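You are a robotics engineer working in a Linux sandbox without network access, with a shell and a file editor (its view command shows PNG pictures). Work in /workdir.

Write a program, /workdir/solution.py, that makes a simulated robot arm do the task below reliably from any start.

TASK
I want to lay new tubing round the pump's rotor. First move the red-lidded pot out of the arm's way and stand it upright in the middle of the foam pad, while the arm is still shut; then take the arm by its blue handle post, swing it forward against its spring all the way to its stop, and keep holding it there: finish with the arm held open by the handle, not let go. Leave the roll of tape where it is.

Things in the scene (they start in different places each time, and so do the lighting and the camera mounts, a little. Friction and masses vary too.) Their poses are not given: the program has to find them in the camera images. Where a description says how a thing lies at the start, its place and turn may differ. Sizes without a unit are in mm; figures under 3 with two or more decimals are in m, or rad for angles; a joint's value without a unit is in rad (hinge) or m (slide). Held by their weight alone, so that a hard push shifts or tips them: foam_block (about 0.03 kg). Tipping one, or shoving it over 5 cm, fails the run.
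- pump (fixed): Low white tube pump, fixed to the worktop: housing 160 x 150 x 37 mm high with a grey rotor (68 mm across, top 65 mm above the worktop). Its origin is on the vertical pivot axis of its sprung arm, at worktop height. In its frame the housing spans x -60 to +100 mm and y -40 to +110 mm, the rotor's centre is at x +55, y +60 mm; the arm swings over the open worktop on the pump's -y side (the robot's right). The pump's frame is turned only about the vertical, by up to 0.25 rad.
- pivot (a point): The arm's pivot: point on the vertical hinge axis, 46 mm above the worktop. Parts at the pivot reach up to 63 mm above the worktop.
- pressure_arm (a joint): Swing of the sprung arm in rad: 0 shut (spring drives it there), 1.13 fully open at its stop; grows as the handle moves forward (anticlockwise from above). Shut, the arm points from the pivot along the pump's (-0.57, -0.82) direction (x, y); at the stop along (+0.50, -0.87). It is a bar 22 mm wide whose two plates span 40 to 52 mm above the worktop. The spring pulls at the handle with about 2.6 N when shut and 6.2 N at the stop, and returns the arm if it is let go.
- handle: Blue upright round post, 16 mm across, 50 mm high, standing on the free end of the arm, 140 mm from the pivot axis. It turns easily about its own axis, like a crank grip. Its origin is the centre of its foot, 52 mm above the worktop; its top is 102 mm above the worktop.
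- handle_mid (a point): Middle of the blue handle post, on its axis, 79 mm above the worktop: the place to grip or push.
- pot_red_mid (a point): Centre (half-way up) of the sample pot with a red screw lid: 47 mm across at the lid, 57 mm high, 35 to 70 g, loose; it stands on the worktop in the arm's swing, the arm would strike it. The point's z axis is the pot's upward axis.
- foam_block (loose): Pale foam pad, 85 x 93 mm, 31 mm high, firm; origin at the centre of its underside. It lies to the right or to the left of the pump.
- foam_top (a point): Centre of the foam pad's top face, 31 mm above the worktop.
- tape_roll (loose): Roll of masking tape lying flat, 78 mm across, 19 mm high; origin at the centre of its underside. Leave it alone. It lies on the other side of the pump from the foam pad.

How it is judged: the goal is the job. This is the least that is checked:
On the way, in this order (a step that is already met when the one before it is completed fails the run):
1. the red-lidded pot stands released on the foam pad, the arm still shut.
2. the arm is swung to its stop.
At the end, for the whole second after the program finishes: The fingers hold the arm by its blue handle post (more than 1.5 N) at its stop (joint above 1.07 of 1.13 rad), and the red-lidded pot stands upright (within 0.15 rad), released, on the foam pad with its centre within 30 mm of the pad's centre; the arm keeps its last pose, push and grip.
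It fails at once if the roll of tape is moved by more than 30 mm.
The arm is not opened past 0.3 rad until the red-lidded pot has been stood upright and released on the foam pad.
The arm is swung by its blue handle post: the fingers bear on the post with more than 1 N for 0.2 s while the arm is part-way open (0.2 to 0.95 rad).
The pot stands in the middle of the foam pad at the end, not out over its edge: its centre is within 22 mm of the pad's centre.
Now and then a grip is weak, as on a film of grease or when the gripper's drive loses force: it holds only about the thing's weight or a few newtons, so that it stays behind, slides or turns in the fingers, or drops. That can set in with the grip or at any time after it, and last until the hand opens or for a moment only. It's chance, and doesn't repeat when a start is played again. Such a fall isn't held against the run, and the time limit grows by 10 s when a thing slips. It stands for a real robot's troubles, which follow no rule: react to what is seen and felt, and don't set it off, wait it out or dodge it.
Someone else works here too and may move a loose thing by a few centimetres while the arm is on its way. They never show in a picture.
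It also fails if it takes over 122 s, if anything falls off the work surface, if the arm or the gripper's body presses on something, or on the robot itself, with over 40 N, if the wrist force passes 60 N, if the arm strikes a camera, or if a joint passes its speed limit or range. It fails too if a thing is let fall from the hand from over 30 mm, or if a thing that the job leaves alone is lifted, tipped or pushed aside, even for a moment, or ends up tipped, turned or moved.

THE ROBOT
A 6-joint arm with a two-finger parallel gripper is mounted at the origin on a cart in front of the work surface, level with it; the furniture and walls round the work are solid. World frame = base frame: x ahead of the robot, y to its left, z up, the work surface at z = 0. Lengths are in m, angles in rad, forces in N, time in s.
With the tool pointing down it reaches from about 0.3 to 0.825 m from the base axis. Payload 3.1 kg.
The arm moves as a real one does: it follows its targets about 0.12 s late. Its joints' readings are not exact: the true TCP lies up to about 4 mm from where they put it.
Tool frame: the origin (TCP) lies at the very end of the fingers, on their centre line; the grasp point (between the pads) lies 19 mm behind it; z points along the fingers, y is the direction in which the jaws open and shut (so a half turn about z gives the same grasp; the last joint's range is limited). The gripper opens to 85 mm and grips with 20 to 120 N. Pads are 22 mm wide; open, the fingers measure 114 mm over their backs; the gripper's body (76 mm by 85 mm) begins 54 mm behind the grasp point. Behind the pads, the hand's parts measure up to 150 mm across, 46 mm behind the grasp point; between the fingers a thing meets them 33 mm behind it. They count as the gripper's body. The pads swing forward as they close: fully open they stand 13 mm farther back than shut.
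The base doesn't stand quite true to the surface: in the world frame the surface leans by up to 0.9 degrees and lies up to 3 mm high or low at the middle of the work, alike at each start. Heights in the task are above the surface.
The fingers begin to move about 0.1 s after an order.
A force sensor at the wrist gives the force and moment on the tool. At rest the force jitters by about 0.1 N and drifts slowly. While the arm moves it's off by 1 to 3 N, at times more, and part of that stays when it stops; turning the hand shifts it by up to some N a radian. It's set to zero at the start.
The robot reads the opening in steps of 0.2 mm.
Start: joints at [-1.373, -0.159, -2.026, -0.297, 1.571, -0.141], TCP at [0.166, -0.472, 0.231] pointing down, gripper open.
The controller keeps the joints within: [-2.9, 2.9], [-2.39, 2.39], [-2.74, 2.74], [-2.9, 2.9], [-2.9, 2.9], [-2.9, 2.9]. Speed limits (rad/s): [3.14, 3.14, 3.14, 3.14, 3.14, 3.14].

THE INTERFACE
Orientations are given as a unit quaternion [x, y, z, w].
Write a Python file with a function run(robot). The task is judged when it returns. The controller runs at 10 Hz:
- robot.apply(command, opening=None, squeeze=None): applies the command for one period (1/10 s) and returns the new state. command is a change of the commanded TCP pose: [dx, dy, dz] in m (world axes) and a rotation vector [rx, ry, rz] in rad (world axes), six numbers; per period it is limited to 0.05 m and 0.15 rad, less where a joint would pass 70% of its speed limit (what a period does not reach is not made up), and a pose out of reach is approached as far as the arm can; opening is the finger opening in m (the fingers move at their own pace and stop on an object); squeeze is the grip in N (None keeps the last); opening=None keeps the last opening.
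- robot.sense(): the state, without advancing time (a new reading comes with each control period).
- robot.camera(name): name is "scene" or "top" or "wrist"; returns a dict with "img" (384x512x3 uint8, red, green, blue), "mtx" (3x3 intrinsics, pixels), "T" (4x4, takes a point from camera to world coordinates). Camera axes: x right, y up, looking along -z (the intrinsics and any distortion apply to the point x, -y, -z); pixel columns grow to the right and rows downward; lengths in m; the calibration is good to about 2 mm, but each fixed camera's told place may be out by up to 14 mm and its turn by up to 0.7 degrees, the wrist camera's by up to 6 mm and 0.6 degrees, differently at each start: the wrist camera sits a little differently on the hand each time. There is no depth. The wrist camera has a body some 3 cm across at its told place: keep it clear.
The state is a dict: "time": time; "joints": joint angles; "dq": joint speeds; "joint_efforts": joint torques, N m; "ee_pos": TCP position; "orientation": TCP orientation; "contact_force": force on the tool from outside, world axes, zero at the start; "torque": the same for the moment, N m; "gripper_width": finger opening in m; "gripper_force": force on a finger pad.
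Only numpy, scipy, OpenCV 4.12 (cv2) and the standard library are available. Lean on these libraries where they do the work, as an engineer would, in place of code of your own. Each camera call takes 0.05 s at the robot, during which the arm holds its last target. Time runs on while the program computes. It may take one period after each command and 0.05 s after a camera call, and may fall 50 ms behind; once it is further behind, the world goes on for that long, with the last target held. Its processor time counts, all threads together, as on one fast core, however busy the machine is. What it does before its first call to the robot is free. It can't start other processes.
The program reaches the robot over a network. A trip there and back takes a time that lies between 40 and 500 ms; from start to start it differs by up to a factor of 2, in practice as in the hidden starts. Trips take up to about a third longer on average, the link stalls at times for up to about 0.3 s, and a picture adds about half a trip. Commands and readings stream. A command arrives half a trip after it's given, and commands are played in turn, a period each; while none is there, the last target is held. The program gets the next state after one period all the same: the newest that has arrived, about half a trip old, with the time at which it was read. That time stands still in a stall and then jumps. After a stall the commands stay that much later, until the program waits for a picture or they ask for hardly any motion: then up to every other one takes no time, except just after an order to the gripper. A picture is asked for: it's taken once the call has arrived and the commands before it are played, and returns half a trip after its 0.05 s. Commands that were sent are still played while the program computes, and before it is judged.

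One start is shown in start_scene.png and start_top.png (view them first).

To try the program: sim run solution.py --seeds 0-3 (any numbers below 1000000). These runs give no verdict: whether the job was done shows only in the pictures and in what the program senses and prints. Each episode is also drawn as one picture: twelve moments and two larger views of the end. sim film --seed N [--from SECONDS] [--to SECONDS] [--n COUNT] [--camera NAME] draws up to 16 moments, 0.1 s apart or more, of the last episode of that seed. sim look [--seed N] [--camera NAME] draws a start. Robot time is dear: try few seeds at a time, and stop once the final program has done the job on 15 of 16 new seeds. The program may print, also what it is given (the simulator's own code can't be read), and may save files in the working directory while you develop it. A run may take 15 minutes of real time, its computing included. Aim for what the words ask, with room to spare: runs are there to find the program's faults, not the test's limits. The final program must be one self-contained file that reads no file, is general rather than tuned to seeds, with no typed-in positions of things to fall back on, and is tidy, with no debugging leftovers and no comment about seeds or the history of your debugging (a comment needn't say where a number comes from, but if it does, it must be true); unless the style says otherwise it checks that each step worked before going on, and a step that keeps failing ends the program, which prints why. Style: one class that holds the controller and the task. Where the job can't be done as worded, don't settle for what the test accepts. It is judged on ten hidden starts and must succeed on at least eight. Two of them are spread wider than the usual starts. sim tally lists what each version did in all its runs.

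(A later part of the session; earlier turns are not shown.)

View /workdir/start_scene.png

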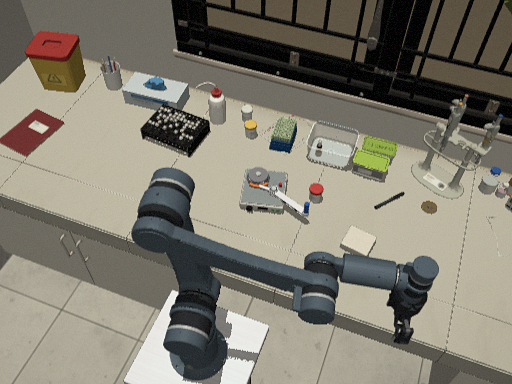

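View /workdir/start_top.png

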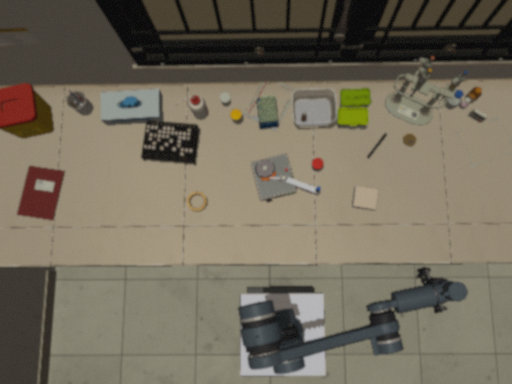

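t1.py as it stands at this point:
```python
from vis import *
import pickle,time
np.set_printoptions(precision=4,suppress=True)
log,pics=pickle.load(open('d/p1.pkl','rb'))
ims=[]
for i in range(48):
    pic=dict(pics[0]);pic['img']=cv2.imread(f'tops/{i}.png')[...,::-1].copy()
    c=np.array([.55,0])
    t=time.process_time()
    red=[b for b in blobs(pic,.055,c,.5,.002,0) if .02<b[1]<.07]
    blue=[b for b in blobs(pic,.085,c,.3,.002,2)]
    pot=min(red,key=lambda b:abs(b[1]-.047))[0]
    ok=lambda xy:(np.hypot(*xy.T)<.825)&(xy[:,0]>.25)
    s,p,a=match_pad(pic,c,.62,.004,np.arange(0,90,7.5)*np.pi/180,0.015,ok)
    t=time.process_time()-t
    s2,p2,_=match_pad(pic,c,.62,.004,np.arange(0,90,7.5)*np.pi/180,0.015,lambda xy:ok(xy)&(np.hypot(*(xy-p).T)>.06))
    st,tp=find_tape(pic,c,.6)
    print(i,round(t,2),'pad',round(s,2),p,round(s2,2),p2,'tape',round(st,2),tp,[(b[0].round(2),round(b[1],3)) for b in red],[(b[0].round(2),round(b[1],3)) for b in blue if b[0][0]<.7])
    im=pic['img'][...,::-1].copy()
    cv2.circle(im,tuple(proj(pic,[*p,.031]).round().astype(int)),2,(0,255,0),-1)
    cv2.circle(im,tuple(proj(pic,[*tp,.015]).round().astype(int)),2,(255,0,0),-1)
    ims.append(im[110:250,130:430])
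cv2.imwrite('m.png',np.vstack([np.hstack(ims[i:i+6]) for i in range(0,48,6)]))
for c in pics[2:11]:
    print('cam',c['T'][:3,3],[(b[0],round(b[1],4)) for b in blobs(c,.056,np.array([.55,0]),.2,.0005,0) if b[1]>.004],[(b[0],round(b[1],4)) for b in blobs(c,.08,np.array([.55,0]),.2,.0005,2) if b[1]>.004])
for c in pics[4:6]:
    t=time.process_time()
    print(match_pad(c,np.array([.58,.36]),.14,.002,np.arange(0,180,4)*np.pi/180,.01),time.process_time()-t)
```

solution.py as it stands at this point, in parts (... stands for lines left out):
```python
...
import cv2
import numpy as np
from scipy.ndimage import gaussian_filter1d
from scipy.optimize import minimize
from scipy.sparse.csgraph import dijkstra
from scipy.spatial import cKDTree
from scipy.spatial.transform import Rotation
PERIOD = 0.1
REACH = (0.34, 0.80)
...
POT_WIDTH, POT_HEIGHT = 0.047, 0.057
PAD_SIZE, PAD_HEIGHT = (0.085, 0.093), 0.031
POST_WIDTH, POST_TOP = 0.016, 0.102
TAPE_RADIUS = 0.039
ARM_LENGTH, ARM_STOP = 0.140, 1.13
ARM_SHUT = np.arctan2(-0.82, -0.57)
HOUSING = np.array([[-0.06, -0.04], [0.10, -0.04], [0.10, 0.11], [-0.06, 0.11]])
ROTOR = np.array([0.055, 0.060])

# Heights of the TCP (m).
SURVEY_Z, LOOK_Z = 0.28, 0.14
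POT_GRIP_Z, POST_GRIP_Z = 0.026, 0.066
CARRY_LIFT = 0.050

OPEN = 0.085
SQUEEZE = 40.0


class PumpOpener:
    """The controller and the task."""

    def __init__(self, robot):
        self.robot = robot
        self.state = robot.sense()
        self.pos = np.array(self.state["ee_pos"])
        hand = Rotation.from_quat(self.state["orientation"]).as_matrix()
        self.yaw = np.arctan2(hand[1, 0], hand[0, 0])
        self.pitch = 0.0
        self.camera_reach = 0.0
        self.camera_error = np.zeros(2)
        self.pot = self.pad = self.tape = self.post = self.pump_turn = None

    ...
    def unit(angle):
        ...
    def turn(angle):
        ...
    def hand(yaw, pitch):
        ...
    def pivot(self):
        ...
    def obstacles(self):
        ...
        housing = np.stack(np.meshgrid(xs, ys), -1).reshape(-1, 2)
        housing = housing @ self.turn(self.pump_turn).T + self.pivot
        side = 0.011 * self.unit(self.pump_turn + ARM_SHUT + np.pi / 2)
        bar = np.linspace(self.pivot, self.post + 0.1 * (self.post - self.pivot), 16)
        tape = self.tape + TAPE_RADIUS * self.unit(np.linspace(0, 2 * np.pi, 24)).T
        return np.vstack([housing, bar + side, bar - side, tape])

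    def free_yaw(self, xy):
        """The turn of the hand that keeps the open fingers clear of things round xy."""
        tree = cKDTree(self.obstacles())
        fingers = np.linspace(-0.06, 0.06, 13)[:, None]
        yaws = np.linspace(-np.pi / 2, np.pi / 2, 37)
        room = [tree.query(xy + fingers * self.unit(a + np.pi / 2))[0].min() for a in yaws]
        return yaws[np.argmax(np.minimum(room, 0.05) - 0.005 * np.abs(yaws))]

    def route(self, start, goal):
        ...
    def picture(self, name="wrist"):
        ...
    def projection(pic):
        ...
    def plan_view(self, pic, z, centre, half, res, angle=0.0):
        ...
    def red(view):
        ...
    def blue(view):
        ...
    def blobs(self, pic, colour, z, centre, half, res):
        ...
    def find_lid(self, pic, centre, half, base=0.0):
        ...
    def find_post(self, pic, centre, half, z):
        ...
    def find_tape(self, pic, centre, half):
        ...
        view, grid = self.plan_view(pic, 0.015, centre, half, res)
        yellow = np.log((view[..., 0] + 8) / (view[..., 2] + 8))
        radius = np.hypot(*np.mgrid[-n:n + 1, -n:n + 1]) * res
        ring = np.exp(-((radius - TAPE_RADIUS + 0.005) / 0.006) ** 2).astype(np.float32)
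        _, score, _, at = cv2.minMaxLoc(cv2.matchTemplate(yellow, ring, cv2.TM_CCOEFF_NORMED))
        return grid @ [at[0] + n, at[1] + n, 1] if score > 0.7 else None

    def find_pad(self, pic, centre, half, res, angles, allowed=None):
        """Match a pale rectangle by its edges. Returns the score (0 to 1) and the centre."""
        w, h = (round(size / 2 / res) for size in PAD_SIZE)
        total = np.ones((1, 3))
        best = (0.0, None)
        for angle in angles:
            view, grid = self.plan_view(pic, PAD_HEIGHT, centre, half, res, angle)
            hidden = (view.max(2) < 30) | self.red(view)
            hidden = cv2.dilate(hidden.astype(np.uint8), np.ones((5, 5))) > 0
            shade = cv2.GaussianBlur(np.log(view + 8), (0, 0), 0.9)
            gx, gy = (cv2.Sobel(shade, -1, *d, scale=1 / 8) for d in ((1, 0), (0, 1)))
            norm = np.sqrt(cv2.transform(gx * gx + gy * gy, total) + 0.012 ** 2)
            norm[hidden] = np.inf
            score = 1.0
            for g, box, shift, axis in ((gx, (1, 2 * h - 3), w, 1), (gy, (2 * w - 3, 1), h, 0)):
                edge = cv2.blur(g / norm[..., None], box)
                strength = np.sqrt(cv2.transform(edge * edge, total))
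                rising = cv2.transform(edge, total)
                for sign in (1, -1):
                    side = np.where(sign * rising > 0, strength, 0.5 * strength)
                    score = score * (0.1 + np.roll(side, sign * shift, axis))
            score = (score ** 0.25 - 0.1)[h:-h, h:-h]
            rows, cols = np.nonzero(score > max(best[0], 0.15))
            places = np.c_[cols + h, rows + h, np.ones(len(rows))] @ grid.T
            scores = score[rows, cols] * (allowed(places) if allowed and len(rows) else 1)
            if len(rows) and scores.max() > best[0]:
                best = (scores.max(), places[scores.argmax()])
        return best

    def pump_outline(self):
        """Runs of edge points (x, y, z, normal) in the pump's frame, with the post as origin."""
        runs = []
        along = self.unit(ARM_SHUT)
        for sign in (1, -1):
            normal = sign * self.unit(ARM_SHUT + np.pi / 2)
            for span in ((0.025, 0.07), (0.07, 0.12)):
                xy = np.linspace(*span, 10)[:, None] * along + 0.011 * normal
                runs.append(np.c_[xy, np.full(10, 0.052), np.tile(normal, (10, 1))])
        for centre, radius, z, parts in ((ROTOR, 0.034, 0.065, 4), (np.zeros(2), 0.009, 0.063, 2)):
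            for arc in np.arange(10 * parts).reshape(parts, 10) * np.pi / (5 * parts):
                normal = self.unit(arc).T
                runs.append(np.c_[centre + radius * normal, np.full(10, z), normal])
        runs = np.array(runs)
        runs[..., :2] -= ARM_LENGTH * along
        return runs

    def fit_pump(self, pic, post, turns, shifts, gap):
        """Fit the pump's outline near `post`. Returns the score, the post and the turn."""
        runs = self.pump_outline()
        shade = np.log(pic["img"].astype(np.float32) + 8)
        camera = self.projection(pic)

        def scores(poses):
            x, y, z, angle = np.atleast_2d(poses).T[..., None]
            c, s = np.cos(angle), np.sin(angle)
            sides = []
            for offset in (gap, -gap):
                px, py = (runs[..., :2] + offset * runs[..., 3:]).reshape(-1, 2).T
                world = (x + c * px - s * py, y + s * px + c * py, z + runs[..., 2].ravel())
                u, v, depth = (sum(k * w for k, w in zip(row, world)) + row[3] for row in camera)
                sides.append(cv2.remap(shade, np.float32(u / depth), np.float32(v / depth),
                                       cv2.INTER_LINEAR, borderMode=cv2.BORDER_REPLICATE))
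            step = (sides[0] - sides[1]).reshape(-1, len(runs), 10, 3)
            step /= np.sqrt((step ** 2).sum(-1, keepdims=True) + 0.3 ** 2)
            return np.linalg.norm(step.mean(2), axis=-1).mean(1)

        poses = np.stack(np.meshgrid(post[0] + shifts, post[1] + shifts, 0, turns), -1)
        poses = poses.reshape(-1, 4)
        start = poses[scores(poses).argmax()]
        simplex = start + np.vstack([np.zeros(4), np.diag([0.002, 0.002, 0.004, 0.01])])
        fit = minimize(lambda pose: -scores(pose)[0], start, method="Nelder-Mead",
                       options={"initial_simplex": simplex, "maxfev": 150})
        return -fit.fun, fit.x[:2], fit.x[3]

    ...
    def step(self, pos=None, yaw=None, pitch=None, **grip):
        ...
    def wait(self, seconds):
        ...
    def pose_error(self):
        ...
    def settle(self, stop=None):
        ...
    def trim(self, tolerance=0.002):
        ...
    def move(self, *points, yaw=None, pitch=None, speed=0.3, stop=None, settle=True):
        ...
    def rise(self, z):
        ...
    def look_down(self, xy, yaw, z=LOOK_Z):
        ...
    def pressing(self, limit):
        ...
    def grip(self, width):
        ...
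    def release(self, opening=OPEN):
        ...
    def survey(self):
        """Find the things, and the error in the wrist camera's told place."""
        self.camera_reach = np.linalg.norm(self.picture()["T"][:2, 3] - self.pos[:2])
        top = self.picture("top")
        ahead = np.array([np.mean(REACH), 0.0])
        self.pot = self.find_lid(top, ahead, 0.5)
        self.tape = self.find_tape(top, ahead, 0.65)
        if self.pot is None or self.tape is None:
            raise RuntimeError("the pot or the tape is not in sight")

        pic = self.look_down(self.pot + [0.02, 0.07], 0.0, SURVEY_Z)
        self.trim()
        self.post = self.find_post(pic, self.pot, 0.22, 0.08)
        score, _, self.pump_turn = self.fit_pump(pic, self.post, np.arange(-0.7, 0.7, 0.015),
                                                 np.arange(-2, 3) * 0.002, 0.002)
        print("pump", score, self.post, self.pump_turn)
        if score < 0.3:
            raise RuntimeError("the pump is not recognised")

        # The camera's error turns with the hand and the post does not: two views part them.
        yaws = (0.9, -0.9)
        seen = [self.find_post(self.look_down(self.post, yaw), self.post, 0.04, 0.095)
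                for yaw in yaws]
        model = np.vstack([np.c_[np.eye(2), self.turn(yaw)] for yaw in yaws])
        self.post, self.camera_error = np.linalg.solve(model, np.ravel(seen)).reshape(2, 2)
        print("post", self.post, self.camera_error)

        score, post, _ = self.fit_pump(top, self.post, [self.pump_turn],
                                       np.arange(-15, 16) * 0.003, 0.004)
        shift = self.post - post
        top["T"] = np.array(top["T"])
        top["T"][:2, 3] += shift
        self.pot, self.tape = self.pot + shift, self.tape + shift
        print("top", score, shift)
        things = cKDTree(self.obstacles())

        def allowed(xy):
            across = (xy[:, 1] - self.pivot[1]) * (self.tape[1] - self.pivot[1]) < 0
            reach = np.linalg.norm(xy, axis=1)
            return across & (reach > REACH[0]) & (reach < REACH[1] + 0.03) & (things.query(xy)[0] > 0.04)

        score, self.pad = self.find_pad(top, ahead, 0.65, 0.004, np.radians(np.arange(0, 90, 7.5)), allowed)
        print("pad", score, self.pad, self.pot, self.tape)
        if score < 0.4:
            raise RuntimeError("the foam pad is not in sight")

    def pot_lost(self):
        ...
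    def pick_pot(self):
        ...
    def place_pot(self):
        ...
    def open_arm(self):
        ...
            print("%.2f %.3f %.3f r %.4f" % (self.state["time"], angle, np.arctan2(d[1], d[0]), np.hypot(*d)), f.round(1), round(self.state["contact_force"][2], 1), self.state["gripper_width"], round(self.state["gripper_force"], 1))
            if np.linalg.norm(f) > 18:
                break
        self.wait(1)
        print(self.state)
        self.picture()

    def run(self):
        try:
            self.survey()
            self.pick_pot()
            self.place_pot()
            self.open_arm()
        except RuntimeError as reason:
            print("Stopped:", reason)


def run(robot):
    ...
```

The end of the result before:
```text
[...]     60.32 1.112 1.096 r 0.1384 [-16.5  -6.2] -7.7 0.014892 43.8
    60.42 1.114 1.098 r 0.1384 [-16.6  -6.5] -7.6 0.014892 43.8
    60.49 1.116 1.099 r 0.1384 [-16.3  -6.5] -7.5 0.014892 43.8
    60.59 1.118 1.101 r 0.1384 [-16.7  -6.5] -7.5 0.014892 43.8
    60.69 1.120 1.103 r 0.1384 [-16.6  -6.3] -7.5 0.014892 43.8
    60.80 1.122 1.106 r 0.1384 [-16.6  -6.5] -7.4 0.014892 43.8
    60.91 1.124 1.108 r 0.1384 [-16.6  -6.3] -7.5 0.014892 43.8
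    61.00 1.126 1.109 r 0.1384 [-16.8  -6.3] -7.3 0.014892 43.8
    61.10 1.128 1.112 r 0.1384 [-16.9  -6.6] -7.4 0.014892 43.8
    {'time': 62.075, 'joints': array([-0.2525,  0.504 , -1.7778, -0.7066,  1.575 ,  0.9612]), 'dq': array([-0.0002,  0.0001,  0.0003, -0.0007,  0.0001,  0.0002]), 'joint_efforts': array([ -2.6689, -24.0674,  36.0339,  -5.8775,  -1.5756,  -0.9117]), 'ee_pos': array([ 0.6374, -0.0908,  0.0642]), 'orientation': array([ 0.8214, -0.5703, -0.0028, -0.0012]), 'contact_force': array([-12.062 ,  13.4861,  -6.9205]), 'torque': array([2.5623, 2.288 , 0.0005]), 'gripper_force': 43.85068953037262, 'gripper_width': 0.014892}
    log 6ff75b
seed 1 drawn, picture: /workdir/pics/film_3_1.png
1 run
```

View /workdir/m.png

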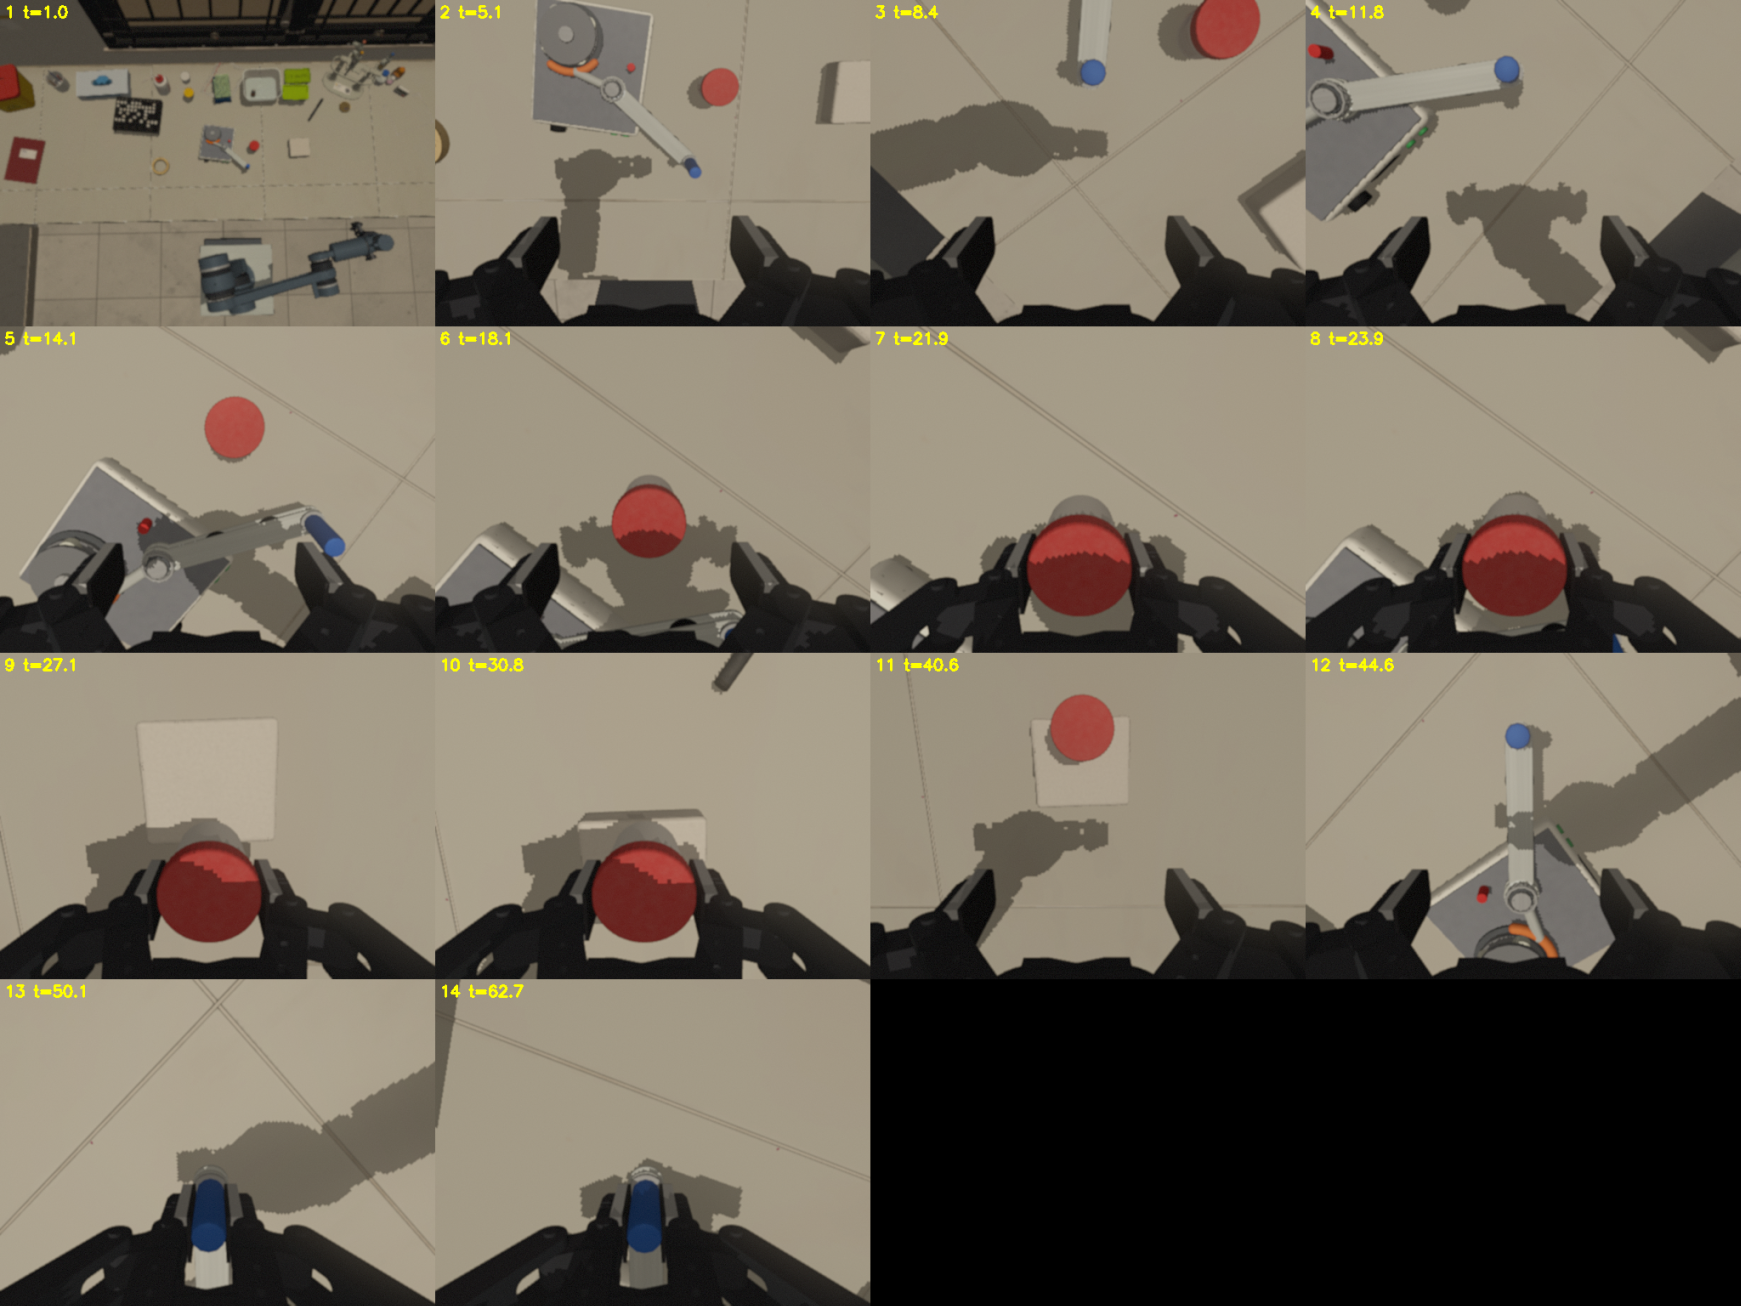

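```bash
cd /workdir; cat > t4.py <<'E'
from solution import *
import pickle,time
np.set_printoptions(precision=4,suppress=True,linewidth=200)
log,pics=pickle.load(open('d/6ff75b.pkl','rb'))
o=PumpOpener.__new__(PumpOpener)
ims=[]
c=np.array([.61,-.308])
for i in (1,2,9,10,11):
    pic=pics[i];print(pic['T'][:3,3],pic['s']['ee_pos'])
    s,p=o.find_pad(pic,c,.12,.002,np.radians(np.arange(0,180,4)));print(s,p)
    v,g=o.plan_view(pic,.031,c,.12,.0006);v=v.astype(np.uint8)[...,::-1].copy()
    if p is not None: cv2.circle(v,tuple(np.linalg.solve(g[:,:2],p-g[:,2]).astype(int)),4,(0,255,0),-1)
    ims.append(v)
ims.append(o.plan_view(pics[1],.05,np.array([.55,0]),.16,.0008)[0].astype(np.uint8)[...,::-1])
print([i.shape for i in ims])
ims=[i[:399,:399] for i in ims]
cv2.imwrite('m.png',np.vstack([np.hstack(ims[:3]),np.hstack(ims[3:])]))
for i in (1,2,3,5): print(o.find_lid(pics[i],np.array([.6,-.1]),.1))
for st,c,k in log:
    if 33<st['time']<37: print(round(st['time'],2),st['ee_pos'],st['contact_force'])
E
python3 t4.py
```

View /workdir/m.png

```text
[0.2139 0.0384 1.8112] [ 0.165  -0.4678  0.2235]
0.9092299 [ 0.5699 -0.2787]
[ 0.5942 -0.002   0.4299] [ 0.5241 -0.0037  0.2877]
0.28923905 [ 0.5834 -0.2998]
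[ 0.615  -0.3045  0.2174] [ 0.5445 -0.3061  0.0754]
0.5974986 [ 0.6082 -0.3019]
[ 0.6809 -0.305   0.2181] [ 0.6107 -0.3063  0.076 ]
0.32719538 [ 0.676  -0.3057]
[ 0.6085 -0.304   0.3021] [ 0.5384 -0.3053  0.16  ]
0.5888508 [ 0.5757 -0.3012]
[(401, 401, 3), (401, 401, 3), (401, 401, 3), (401, 401, 3), (401, 401, 3), (401, 401, 3)]
[ 0.5755 -0.07  ]
[ 0.5876 -0.09  ]
[ 0.5831 -0.096 ]
[ 0.5933 -0.0908]
33.09 [ 0.6112 -0.3053  0.0622] [-0.0343  0.7324 -0.6293]
33.14 [ 0.6112 -0.3053  0.062 ] [-0.1069  0.8534 -0.6339]
33.24 [ 0.6112 -0.3053  0.0616] [-0.0266  0.8173 -0.4126]
33.37 [ 0.6112 -0.3053  0.0611] [ 0.0177  0.8451 -0.5685]
33.49 [ 0.6112 -0.3053  0.0606] [-0.0473  0.9356 -0.6189]
33.58 [ 0.6112 -0.3052  0.0602] [-0.0958  0.9595 -0.5654]
33.68 [ 0.6112 -0.3053  0.0598] [ 0.0935  0.8065 -0.5394]
33.77 [ 0.6112 -0.3053  0.0595] [ 0.2413  0.9615 -0.6892]
33.85 [ 0.6112 -0.3053  0.0592] [ 0.3185  0.8574 -0.6857]
33.9 [ 0.6111 -0.3053  0.059 ] [ 0.0932  0.9182 -0.6374]
34.09 [ 0.6112 -0.3053  0.0583] [ 0.0802  0.7306 -0.6741]
34.19 [ 0.6112 -0.3053  0.0579] [ 0.171   0.8768 -0.7493]
34.28 [ 0.6112 -0.3053  0.0575] [ 0.0938  0.8432 -0.6592]
34.37 [ 0.6112 -0.3053  0.0571] [ 0.0688  0.6811 -0.5706]
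34.49 [ 0.6112 -0.3053  0.0567] [ 0.0009  0.8253 -0.5959]
34.59 [ 0.6112 -0.3052  0.0563] [ 0.1673  0.7929 -0.4845]
34.69 [ 0.6112 -0.3053  0.0559] [ 0.0934  0.8606 -0.4947]
34.76 [ 0.6112 -0.3053  0.0556] [ 0.0283  0.6088 -0.5955]
34.88 [ 0.6112 -0.3053  0.0551] [ 0.1564  0.82   -0.5544]
34.98 [ 0.6112 -0.3053  0.0547] [ 0.2042  0.8268 -0.6152]
35.09 [ 0.6112 -0.3053  0.0543] [ 0.1691  0.8412 -0.5536]
35.18 [ 0.6112 -0.3053  0.054 ] [-0.0707  0.9915  0.353 ]
35.28 [ 0.6114 -0.3053  0.054 ] [-0.1898  1.1807  1.0706]
35.34 [ 0.6116 -0.3054  0.054 ] [-0.4784  1.3383  1.9469]
35.48 [ 0.6118 -0.3055  0.0539] [-1.0062  1.7607  4.2071]
35.57 [ 0.612  -0.3056  0.0539] [-1.3999  1.938   5.7396]
35.65 [ 0.6123 -0.3055  0.0539] [-1.6628  1.7854  6.914 ]
35.76 [ 0.6125 -0.3056  0.0539] [-1.6744  1.9186  8.0259]
35.89 [ 0.6128 -0.3058  0.0538] [-2.1408  2.1982  9.3809]
35.99 [ 0.613  -0.3057  0.0538] [-2.1896  2.2533 10.3018]
36.08 [ 0.6131 -0.3057  0.0538] [-2.1221  2.2159 10.3613]
36.18 [ 0.6131 -0.3057  0.0538] [-2.2369  2.3439 10.5458]
36.28 [ 0.6131 -0.3057  0.0538] [-2.2608  2.2314 10.2347]
36.38 [ 0.6131 -0.3057  0.0538] [-2.3106  2.3228 10.448 ]
36.46 [ 0.6131 -0.3057  0.0538] [-2.2543  2.2786 10.4174]
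36.56 [ 0.6131 -0.3057  0.0538] [-2.3214  2.432  10.1975]
36.67 [ 0.6131 -0.3057  0.0538] [-2.1876  2.2839 10.2712]
36.76 [ 0.6131 -0.3057  0.0538] [-2.27    2.1903 10.2578]
36.86 [ 0.6131 -0.3057  0.0538] [-2.1631  2.2263 10.1912]
36.96 [ 0.6131 -0.3057  0.0539] [-2.1581  2.3651 10.4219]
```

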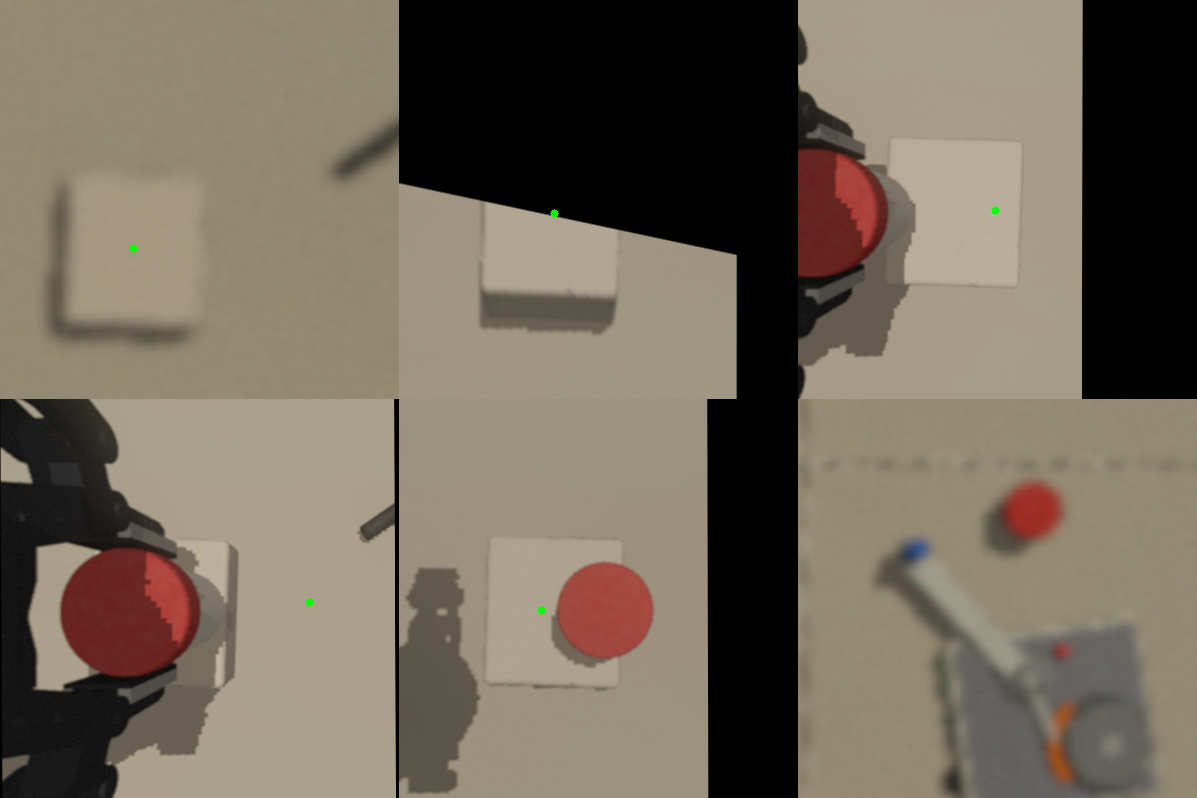

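```bash
cd /workdir; python3 - <<'E'
s=open('solution.py').read()
a=s.index('    def find_pad(');b=s.index('    def pump_outline')
s=s[:a]+'''    def find_pad(self, pic, centre, half, res, turns, insets, allowed=None):
        """Match a pale rectangle by its edges. Returns the score (0 to 1), centre and turn."""
        total = np.ones((1, 3))
        w, h = (round(size / 2 / res) for size in PAD_SIZE)
        best = (0.1, None, None)
        for angle in turns:
            view, grid = self.plan_view(pic, PAD_HEIGHT, centre, half, res, angle)
            hidden = (cv2.transform(view, total) < 75) | self.red(view)
            hidden = cv2.dilate(hidden.astype(np.uint8), np.ones((7, 7))) > 0
            shade = cv2.GaussianBlur(np.log(view + 8), (5, 5), 0.9)
            gx, gy = (cv2.Sobel(shade, -1, *d, scale=1 / 8) for d in ((1, 0), (0, 1)))
            norm = np.sqrt(cv2.transform(gx * gx + gy * gy, total) + 0.012 ** 2)
            norm[hidden] = np.inf
            sides = []
            for g, box, span, axis in ((gx, (1, 2 * h - 5), w, 1), (gy, (2 * w - 5, 1), h, 0)):
                edge = cv2.blur(g / norm[..., None], box)
                strength = np.sqrt(cv2.transform(edge * edge, total))
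                rising = cv2.transform(edge, total)
                for sign in (1, -1):
                    side = 0.1 + np.where(sign * rising > 0, strength, 0.5 * strength)
                    sides.append((side, sign, span, axis))
            score = np.max([np.prod([np.roll(side, sign * (span - inset), axis)
                                     for side, sign, span, axis in sides], 0)
                            for inset in insets], 0)[h:-h, h:-h] ** 0.25 - 0.1
            rows, cols = np.nonzero(score > best[0])
            if len(rows):
                places = np.c_[cols + h, rows + h, np.ones(len(rows))] @ grid.T
                scores = score[rows, cols] * (allowed(places) if allowed else 1)
                if scores.max() > best[0]:
                    best = (scores.max(), places[scores.argmax()], angle)
        return best

    def sight_pad(self, pic):
        """Update the pad's pose from a wrist picture; false if it is not clearly seen."""
        score, pad, angle = self.find_pad(pic, self.pad, 0.13, 0.002,
                                          np.radians(np.arange(0, 180, 4)), (-1, 0, 1, 2))
        print("  pad", score, pad - self.pad, angle)
        if score > 0.4:
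            self.pad, self.pad_turn = pad, angle
        return score > 0.4

    def lid_in_hand(self, pic):
        """The distance of the held lid from the wrist camera, from its size in the picture."""
        contours = cv2.findContours(self.red(np.float32(pic["img"])).astype(np.uint8),
                                    cv2.RETR_EXTERNAL, cv2.CHAIN_APPROX_SIMPLE)[0]
        width = max((cv2.boundingRect(contour)[2] for contour in contours), default=1)
        return pic["mtx"][0, 0] * POT_WIDTH / width

'''+s[b:]
s=s.replace('''                       options={"initial_simplex": simplex, "maxfev": 150})''','''                       bounds=[(None, None)] * 2 + [(-0.015, 0.015), (None, None)],
                       options={"initial_simplex": simplex, "maxfev": 150})''')
s=s.replace("self.pot = self.pad = self.tape = self.post = self.pump_turn = None","self.pot = self.tape = self.post = self.pump_turn = self.pad = self.pad_turn = None")
s=s.replace('''    def free_yaw(self, xy):
        """The turn of the hand that keeps the open fingers clear of things round xy."""
        tree = cKDTree(self.obstacles())''','''    def pad_points(self):
        grid = np.stack(np.meshgrid(*[np.linspace(-0.5, 0.5, 10)] * 2), -1).reshape(-1, 2)
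        return (grid * PAD_SIZE) @ self.turn(self.pad_turn).T + self.pad

    def on_pad(self, xy):
        return all(np.abs(self.turn(-self.pad_turn) @ (xy - self.pad)) < np.divide(PAD_SIZE, 2))

    def free_yaw(self, xy):
        """The turn of the hand that keeps the open fingers clear of things round xy."""
        things = self.obstacles()
        tree = cKDTree(things if self.on_pad(xy) else np.vstack([things, self.pad_points()]))''')
a=s.index('        score, self.pad = self.find_pad(top');b=s.index('    def run(self)')
s=s[:a]+'''        score, self.pad, self.pad_turn = self.find_pad(
            top, ahead, 0.65, 0.004, np.radians(np.arange(0, 180, 7.5)), (0, 1), allowed)
        print("pad", score, self.pad, self.pot, self.tape)
        if score < 0.4:
            raise RuntimeError("the foam pad is not in sight")

    def locate_pot(self):
        """Measure the pot from straight above. Returns the height of what it stands on."""
        z = LOOK_Z + 0.02
        for _ in range(4):
            near_pad = np.linalg.norm(self.pot - self.pad) < 0.1
            pic = self.look_down(self.pot, self.yaw if near_pad else self.free_yaw(self.pot), z)
            if np.linalg.norm(self.pot - self.pad) < 0.03:
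                self.sight_pad(pic)
            lid = self.find_lid(pic, self.pot, 0.25)
            base = PAD_HEIGHT if lid is not None and self.on_pad(lid) else 0.0
            lid = self.find_lid(pic, self.pot, 0.25, base)
            if lid is None:
                z = SURVEY_Z
                continue
            print("pot", lid, lid - self.pot, base, self.state["time"])
            self.pot = lid
            if np.linalg.norm(lid - pic["T"][:2, 3]) < 0.03:
                return base
            z = LOOK_Z + 0.02
        raise RuntimeError("the pot is not to be seen standing upright")

    def pot_lost(self):
        return self.state["gripper_width"] < POT_WIDTH - 0.008

    def pick_pot(self, base):
        """Grip the pot; false if it has been moved, or the fingers miss it or meet something."""
        self.move([*self.pot, base + 0.12], [*self.pot, base + 0.08],
                  yaw=self.free_yaw(self.pot), speed=0.15)
        self.trim()
        lid = self.find_lid(self.picture(), self.pot, 0.08, base)
        print("  check", lid is not None and lid - self.pot)
        if lid is None or np.linalg.norm(lid - self.pot) > 0.010:
            self.pot = self.pot if lid is None else lid
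            return False
        blocked = self.pressing(8)
        return (self.move([*self.pot, base + 0.05], speed=0.06, stop=blocked, settle=False)
                and self.move([*self.pot, base + POT_GRIP_Z], speed=0.018, stop=blocked)
                and self.grip(POT_WIDTH))

    def set_down(self, z):
        """Lower the pot by touch on to what is expected to meet it with the TCP at height z."""
        if self.pos[2] > z + 0.012:
            self.move([*self.pos[:2], z + 0.012], speed=0.05, settle=False)
        rest = self.state["contact_force"][2]

        def landed():
            return self.state["contact_force"][2] - rest > 3.5 or self.pot_lost()

        if not self.move([*self.pos[:2], z - 0.015], speed=0.006, stop=landed):
            print("  down", self.state["ee_pos"][2] - z)
            self.move([*self.pos[:2], self.state["ee_pos"][2] - 0.001], speed=0.03)

    def carry_pot(self, base):
        """Take the gripped pot to the pad and set it down; ends early if it slips away."""
        held = self.lid_in_hand(self.picture())
        z = POT_GRIP_Z + CARRY_LIFT
        if not self.move([*self.pos[:2], z], speed=0.08, stop=self.pot_lost):
            return
        sag = self.lid_in_hand(self.picture()) - held
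        print("  sag", sag, self.state["gripper_force"])
        if sag > 0.004 or self.state["gripper_force"] < SQUEEZE / 4:
            self.set_down(base + POT_GRIP_Z + min(sag, POT_GRIP_Z))
            return

        # The pad is measured from just short of it, where the pot does not hide it.
        yaw = self.free_yaw(self.pad)
        for _ in range(3):
            path, room = self.route(self.pos[:2], self.pad - self.camera_reach * self.unit(yaw))
            height = z if room > 0.05 else z + POST_TOP - CARRY_LIFT + 0.02
            path = np.c_[path, np.full(len(path), height)]
            if not self.move(path, [*path[-1, :2], z], yaw=yaw, speed=0.15, stop=self.pot_lost):
                return
            pic, expected = self.picture(), self.pad
            if self.pot_lost():
                return
            if self.sight_pad(pic) and np.linalg.norm(self.pad - expected) < 0.03:
                break
        sag = np.clip(self.lid_in_hand(pic) - held, 0, POT_GRIP_Z)
        print("  sag", sag, self.state["gripper_force"], room, self.state["time"])
        if self.move([*self.pos[:2], z + sag], [*self.pad, z + sag], speed=0.11, stop=self.pot_lost):
            self.trim()
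            self.set_down(PAD_HEIGHT + POT_GRIP_Z + sag)

    def clear_pot(self):
        """Get the pot standing, released, in the middle of the pad."""
        for attempt in range(6):
            base = self.locate_pot()
            print("offset", self.pot - self.pad)
            if base > 0 and np.linalg.norm(self.pot - self.pad) < 0.012:
                return
            if attempt < 5 and self.pick_pot(base):
                self.carry_pot(base)
                if self.pot_lost():
                    print("The pot slipped from the fingers.")
                self.pot = np.array(self.state["ee_pos"][:2])
            self.release()
        raise RuntimeError("the pot could not be stood in the middle of the pad")

    def take_post(self):
        """Bring the open fingers round the post, their jaws opening along its swing."""
        shut = self.pump_turn + ARM_SHUT
        post = self.find_post(self.look_down(self.post, shut), self.post, 0.04, 0.095)
        print("post", post - self.post)
        self.post = post
        self.step(opening=0.05)
        self.move([*self.post, LOOK_Z - 0.015], speed=0.15)
        self.trim()
        if not self.move([*self.post, POST_GRIP_Z], speed=0.04, stop=self.pressing(8)):
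            return False
        self.trim(0.001)
        return True

    def swing(self):
        """Grip the post and swing the arm on to its stop; true if it is held there."""
        rest = np.array(self.state["contact_force"])
        if not self.grip(POST_WIDTH):
            return False
        pivot, shut, firm = self.pivot, self.yaw, self.state["gripper_width"]
        give = np.zeros(2)
        angle, rate, spring, steady, regrips = 0.0, 0.0, [], 0, 0
        while steady < 12:
            force = self.state["contact_force"] - rest
            radial, along = self.turn(-self.yaw) @ force[:2]
            print("    %.2f %.3f" % (self.state["time"], angle), np.array([radial, along, force[2]]).round(1), give * 1000, self.state["gripper_width"], round(self.state["gripper_force"], 1)) if len(spring) % 5 == 0 and round(self.state["time"] * 10) % 5 == 0 else 0
            if self.state["gripper_width"] < firm - 0.006:
                print("The post slipped from the fingers.")
                return False
            if (self.state["gripper_width"] > firm + 0.003
                    or self.state["gripper_force"] < SQUEEZE / 4):
                print("The grip on the post is weak.", self.state)
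                regrips += 1
                self.release(min(self.state["gripper_width"] + 0.025, OPEN))
                if regrips > 3 or not self.grip(POST_WIDTH):
                    return False
                rate, steady = 0.0, 0
                continue

            # Yield slowly to forces that do not turn the arm.
            strain = np.array([radial, force[2]])
            give = np.clip(give + 2e-5 * (strain - np.clip(strain, -2.5, 2.5)), -0.006, 0.006)
            if angle < ARM_STOP - 0.06:
                rate = min(rate + 0.03, 0.15, 0.6 * (ARM_STOP - 0.02 - angle))
                spring = spring[-4:] + [-along]
            else:
                short = STOP_PUSH - (-along - np.median(spring))
                rate = np.clip(0.0025 * short, -0.02, 0.02)
                steady = steady + 1 if abs(short) < STOP_PUSH / 2 else 0
            angle += rate * PERIOD
            if angle > ARM_STOP + 0.15 or np.linalg.norm(force) > 35:
                print("The arm does not swing as it should.")
                self.swing_back(pivot, shut, give)
                return False
            self.step([*(pivot + (ARM_LENGTH + give[0]) * self.unit(shut + angle)),
                       POST_GRIP_Z + give[1]], shut + angle)
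        reached = self.turn(-shut) @ (self.state["ee_pos"][:2] - pivot)
        print("reached", np.arctan2(reached[1], reached[0]), angle, force, radial, along, spring, give)
        if np.arctan2(reached[1], reached[0]) < ARM_STOP - 0.05:
            self.swing_back(pivot, shut, give)
            return False
        return True

    def swing_back(self, pivot, shut, give):
        share = np.linspace(1, 0, 20)
        arc = (ARM_LENGTH + share * give[0]) * self.unit(shut + share * (self.yaw - shut))
        self.move(np.c_[pivot + arc.T, POST_GRIP_Z + share * give[1]], yaw=shut, speed=0.04)

    def open_arm(self):
        for _ in range(3):
            if self.take_post() and self.swing():
                return
            self.release(0.05)
        raise RuntimeError("the arm could not be held at its stop")

'''+s[b:]
s=s.replace('''            self.pick_pot()
            self.place_pot()
            self.open_arm()
''','''            self.clear_pot()
            self.open_arm()
            print("Done: the pot stands on the pad and the arm is held at its stop.")
''')
s=s.replace("SQUEEZE = 40.0\n","SQUEEZE = 40.0\nSTOP_PUSH = 6.0  # N on the stop, over the spring's pull\n")
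open('solution.py','w').write(s)
E
cat > t4.py <<'E'
from solution import *
import pickle,time
np.set_printoptions(precision=4,suppress=True,linewidth=200)
o=PumpOpener.__new__(PumpOpener)
log,pics=pickle.load(open('d/6ff75b.pkl','rb'))
for i in (2,9,10,11):
    o.pad=np.array([.61,-.308]);t=time.process_time();o.sight_pad(pics[i]);print(time.process_time()-t)
print([o.lid_in_hand(pics[i]) for i in (7,8,9,10)])
print(o.fit_pump(pics[1], np.array([.4925,-.0615]), [-.164],np.arange(-15, 16) * 0.003, 0.004))
log,pics=pickle.load(open('d/p1.pkl','rb'))
for i in (4,5):
    o.pad=np.array([.58,.36]);o.sight_pad(pics[i])
E
python3 t4.py
```

```text
  pad 0.32502782 [-0.03   0.016] 0.0
0.06210901599999996
  pad 0.7991647 [-0.024  0.006] 0.0
0.06375344400000005
  pad 0.27709156 [-0.0071 -0.0757] 2.0943951023931953
0.06217750500000019
  pad 0.65084994 [-0.0265  0.0062] 0.06981317007977318
0.06304481599999989
[np.float64(0.12590513862918362), np.float64(0.12590513862918362), np.float64(0.1269123797382171), np.float64(0.1269123797382171)]
(np.float64(0.5638427138328552), array([ 0.4537, -0.0337]), np.float64(-0.16532858432723013))
  pad 0.8855881 [-0.0079  0.0065] 2.652900463031381
  pad 0.8738333 [-0.0061  0.0055] 2.652900463031381
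```

```bash
cd /workdir; python3 - <<'E'
s=open('solution.py').read()
s=s.replace('''            return np.linalg.norm(step.mean(2), axis=-1).mean(1)
''','''            step = step.mean(2)
            strength = np.linalg.norm(step, axis=-1)
            strength[:, :4] *= step[:, :4].sum(-1) < 0  # the bar is lighter than what is beside it
            return strength.mean(1)
''')
s=s.replace('''"""Runs of edge points (x, y, z, normal) in the pump's frame, with the post as origin."""''','''"""Runs of edge points (x, y, z, outward normal) on the bar, the rotor and the hub's cap.

        They are in the pump's axes, with the shut arm's post as origin.
        """''')
open('solution.py','w').write(s)
E
cat > t5.py <<'E'
from solution import *
import pickle,vis
np.set_printoptions(precision=4,suppress=True,linewidth=200)
o=PumpOpener.__new__(PumpOpener)
log,pics=pickle.load(open('d/p1.pkl','rb'))
for i in range(48):
    pic=dict(pics[0]);pic['img']=cv2.imread(f'tops/{i}.png')[...,::-1].copy()
    b=[b for b in vis.blobs(pic,.085,np.array([.55,0]),.3,.002,2) if b[0][0]<.7][0][0]
    s,p,a=o.fit_pump(pic,b,np.arange(-.8,.8,.02),np.arange(-2,3)*.002,.004)
    s2,p2,a2=o.fit_pump(pic,b,[a],np.arange(-15,16)*.003,.004)
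    print(i,round(s,2),round(a,2),p-b,round(s2,2),p2-b)
E
python3 t4.py; python3 t5.py
```

```text
  pad 0.32502782 [-0.03   0.016] 0.0
0.08483799300000006
  pad 0.7991647 [-0.024  0.006] 0.0
0.06573664800000012
  pad 0.27709156 [-0.0071 -0.0757] 2.0943951023931953
0.0778737490000001
  pad 0.65084994 [-0.0265  0.0062] 0.06981317007977318
0.06148020099999996
[np.float64(0.12590513862918362), np.float64(0.12590513862918362), np.float64(0.1269123797382171), np.float64(0.1269123797382171)]
(np.float64(0.5649534463882446), array([ 0.4719, -0.041 ]), np.float64(-0.16262303272068726))
  pad 0.8855881 [-0.0079  0.0065] 2.652900463031381
  pad 0.8738333 [-0.0061  0.0055] 2.652900463031381
0 0.61 0.33 [-0.0005  0.0017] 0.61 [-0.0001  0.0016]
1 0.56 -0.15 [-0.0053 -0.0036] 0.56 [-0.0044 -0.0035]
2 0.62 -0.38 [ 0.0001 -0.0013] 0.62 [-0.0003 -0.0013]
3 0.56 0.02 [-0.0024  0.0012] 0.55 [-0.001   0.0007]
4 0.55 -0.14 [-0.005  -0.0045] 0.55 [-0.006  -0.0045]
5 0.6 0.37 [-0.0021 -0.002 ] 0.6 [-0.0023 -0.0021]
6 0.54 0.02 [-0.0036  0.0013] 0.54 [-0.0027  0.0011]
7 0.6 0.13 [-0.0046 -0.0037] 0.6 [-0.0035 -0.0034]
8 0.61 0.2 [-0.0016  0.001 ] 0.61 [-0.0053  0.0007]
9 0.62 0.12 [-0.0036  0.0013] 0.62 [-0.003  0.001]
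10 0.56 -0.19 [-0.0072 -0.0034] 0.57 [-0.008  -0.0018]
11 0.63 -0.14 [-0.0022 -0.0004] 0.63 [-0.003  0.   ]
12 0.62 -0.16 [-0.0008  0.0006] 0.62 [-0.0003  0.0003]
13 0.6 0.32 [-0.0004  0.0018] 0.6 [-0.0015  0.0017]
14 0.54 0.3 [-0.0006  0.0036] 0.54 [-0.0029  0.0044]
15 0.54 -0.56 [0.0003 0.0003] 0.53 [-0.0001  0.0001]
16 0.63 -0.08 [-0.0038  0.0003] 0.63 [-0.0034  0.0003]
17 0.61 -0.31 [-0.001   0.0026] 0.61 [0.0001 0.0022]
18 0.55 -0.31 [-0.0011  0.0001] 0.55 [-0.0085 -0.0042]
19 0.56 -0.14 [-0.006  -0.0051] 0.56 [-0.0058 -0.0047]
20 0.42 0.27 [-0.0023 -0.0051] 0.58 [0.0138 0.0352]
21 0.56 -0.53 [-0.0088 -0.0022] 0.56 [-0.0087 -0.0024]
22 0.61 0.01 [-0.0025 -0.0008] 0.61 [-0.003 -0.001]
23 0.64 0.12 [-0.0041 -0.0001] 0.64 [-0.0033  0.0002]
24 0.57 -0.3 [-0.0033  0.0041] 0.57 [-0.0035  0.0033]
25 0.6 -0.33 [ 0.0011 -0.0011] 0.6 [ 0.0003 -0.0017]
26 0.54 -0.04 [-0.0024  0.0002] 0.54 [-0.0028  0.0005]
27 0.59 0.42 [-0.0023  0.    ] 0.59 [-0.0025  0.    ]
28 0.65 -0.44 [-0.0039  0.0037] 0.65 [-0.0036  0.0038]
29 0.59 -0.31 [-0.0001  0.0004] 0.59 [-0.0005 -0.    ]
30 0.54 0.56 [-0.0004  0.0014] 0.54 [-0.0008  0.0015]
31 0.67 -0.02 [-0.0039  0.0017] 0.67 [-0.0034  0.0015]
32 0.57 0.04 [-0.0025  0.0012] 0.57 [-0.0024  0.0012]
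33 0.54 0.32 [ 0.0013 -0.0002] 0.54 [0.0009 0.0001]
34 0.59 -0.12 [-0.0034  0.0015] 0.59 [-0.0032  0.0012]
35 0.54 0.18 [0.0021 0.0034] 0.54 [0.0028 0.0036]
36 0.6 -0.12 [-0.0056  0.0015] 0.6 [-0.0053  0.0012]
37 0.59 0.13 [-0.0052 -0.0038] 0.59 [-0.004  -0.0037]
38 0.54 0.0 [-0.0017  0.    ] 0.54 [-0.0061 -0.0056]
39 0.59 -0.38 [-0.0028  0.0012] 0.59 [-0.0037  0.001 ]
40 0.58 -0.62 [-0.0025  0.0034] 0.58 [-0.0025  0.0033]
41 0.57 0.03 [-0.0038 -0.0024] 0.57 [-0.0045 -0.0028]
42 0.62 0.29 [-0.0062  0.0007] 0.62 [-0.0044  0.0011]
43 0.58 0.16 [-0.0023  0.002 ] 0.57 [-0.001   0.0017]
44 0.56 -0.11 [ 0.0017 -0.0018] 0.57 [ 0.0049 -0.0015]
45 0.58 0.3 [0.0014 0.002 ] 0.58 [-0.0008  0.0013]
46 0.58 0.05 [-0.0058  0.0027] 0.58 [-0.003   0.0024]
47 0.6 -0.36 [-0.0028  0.0012] 0.6 [-0.0024  0.0016]
```

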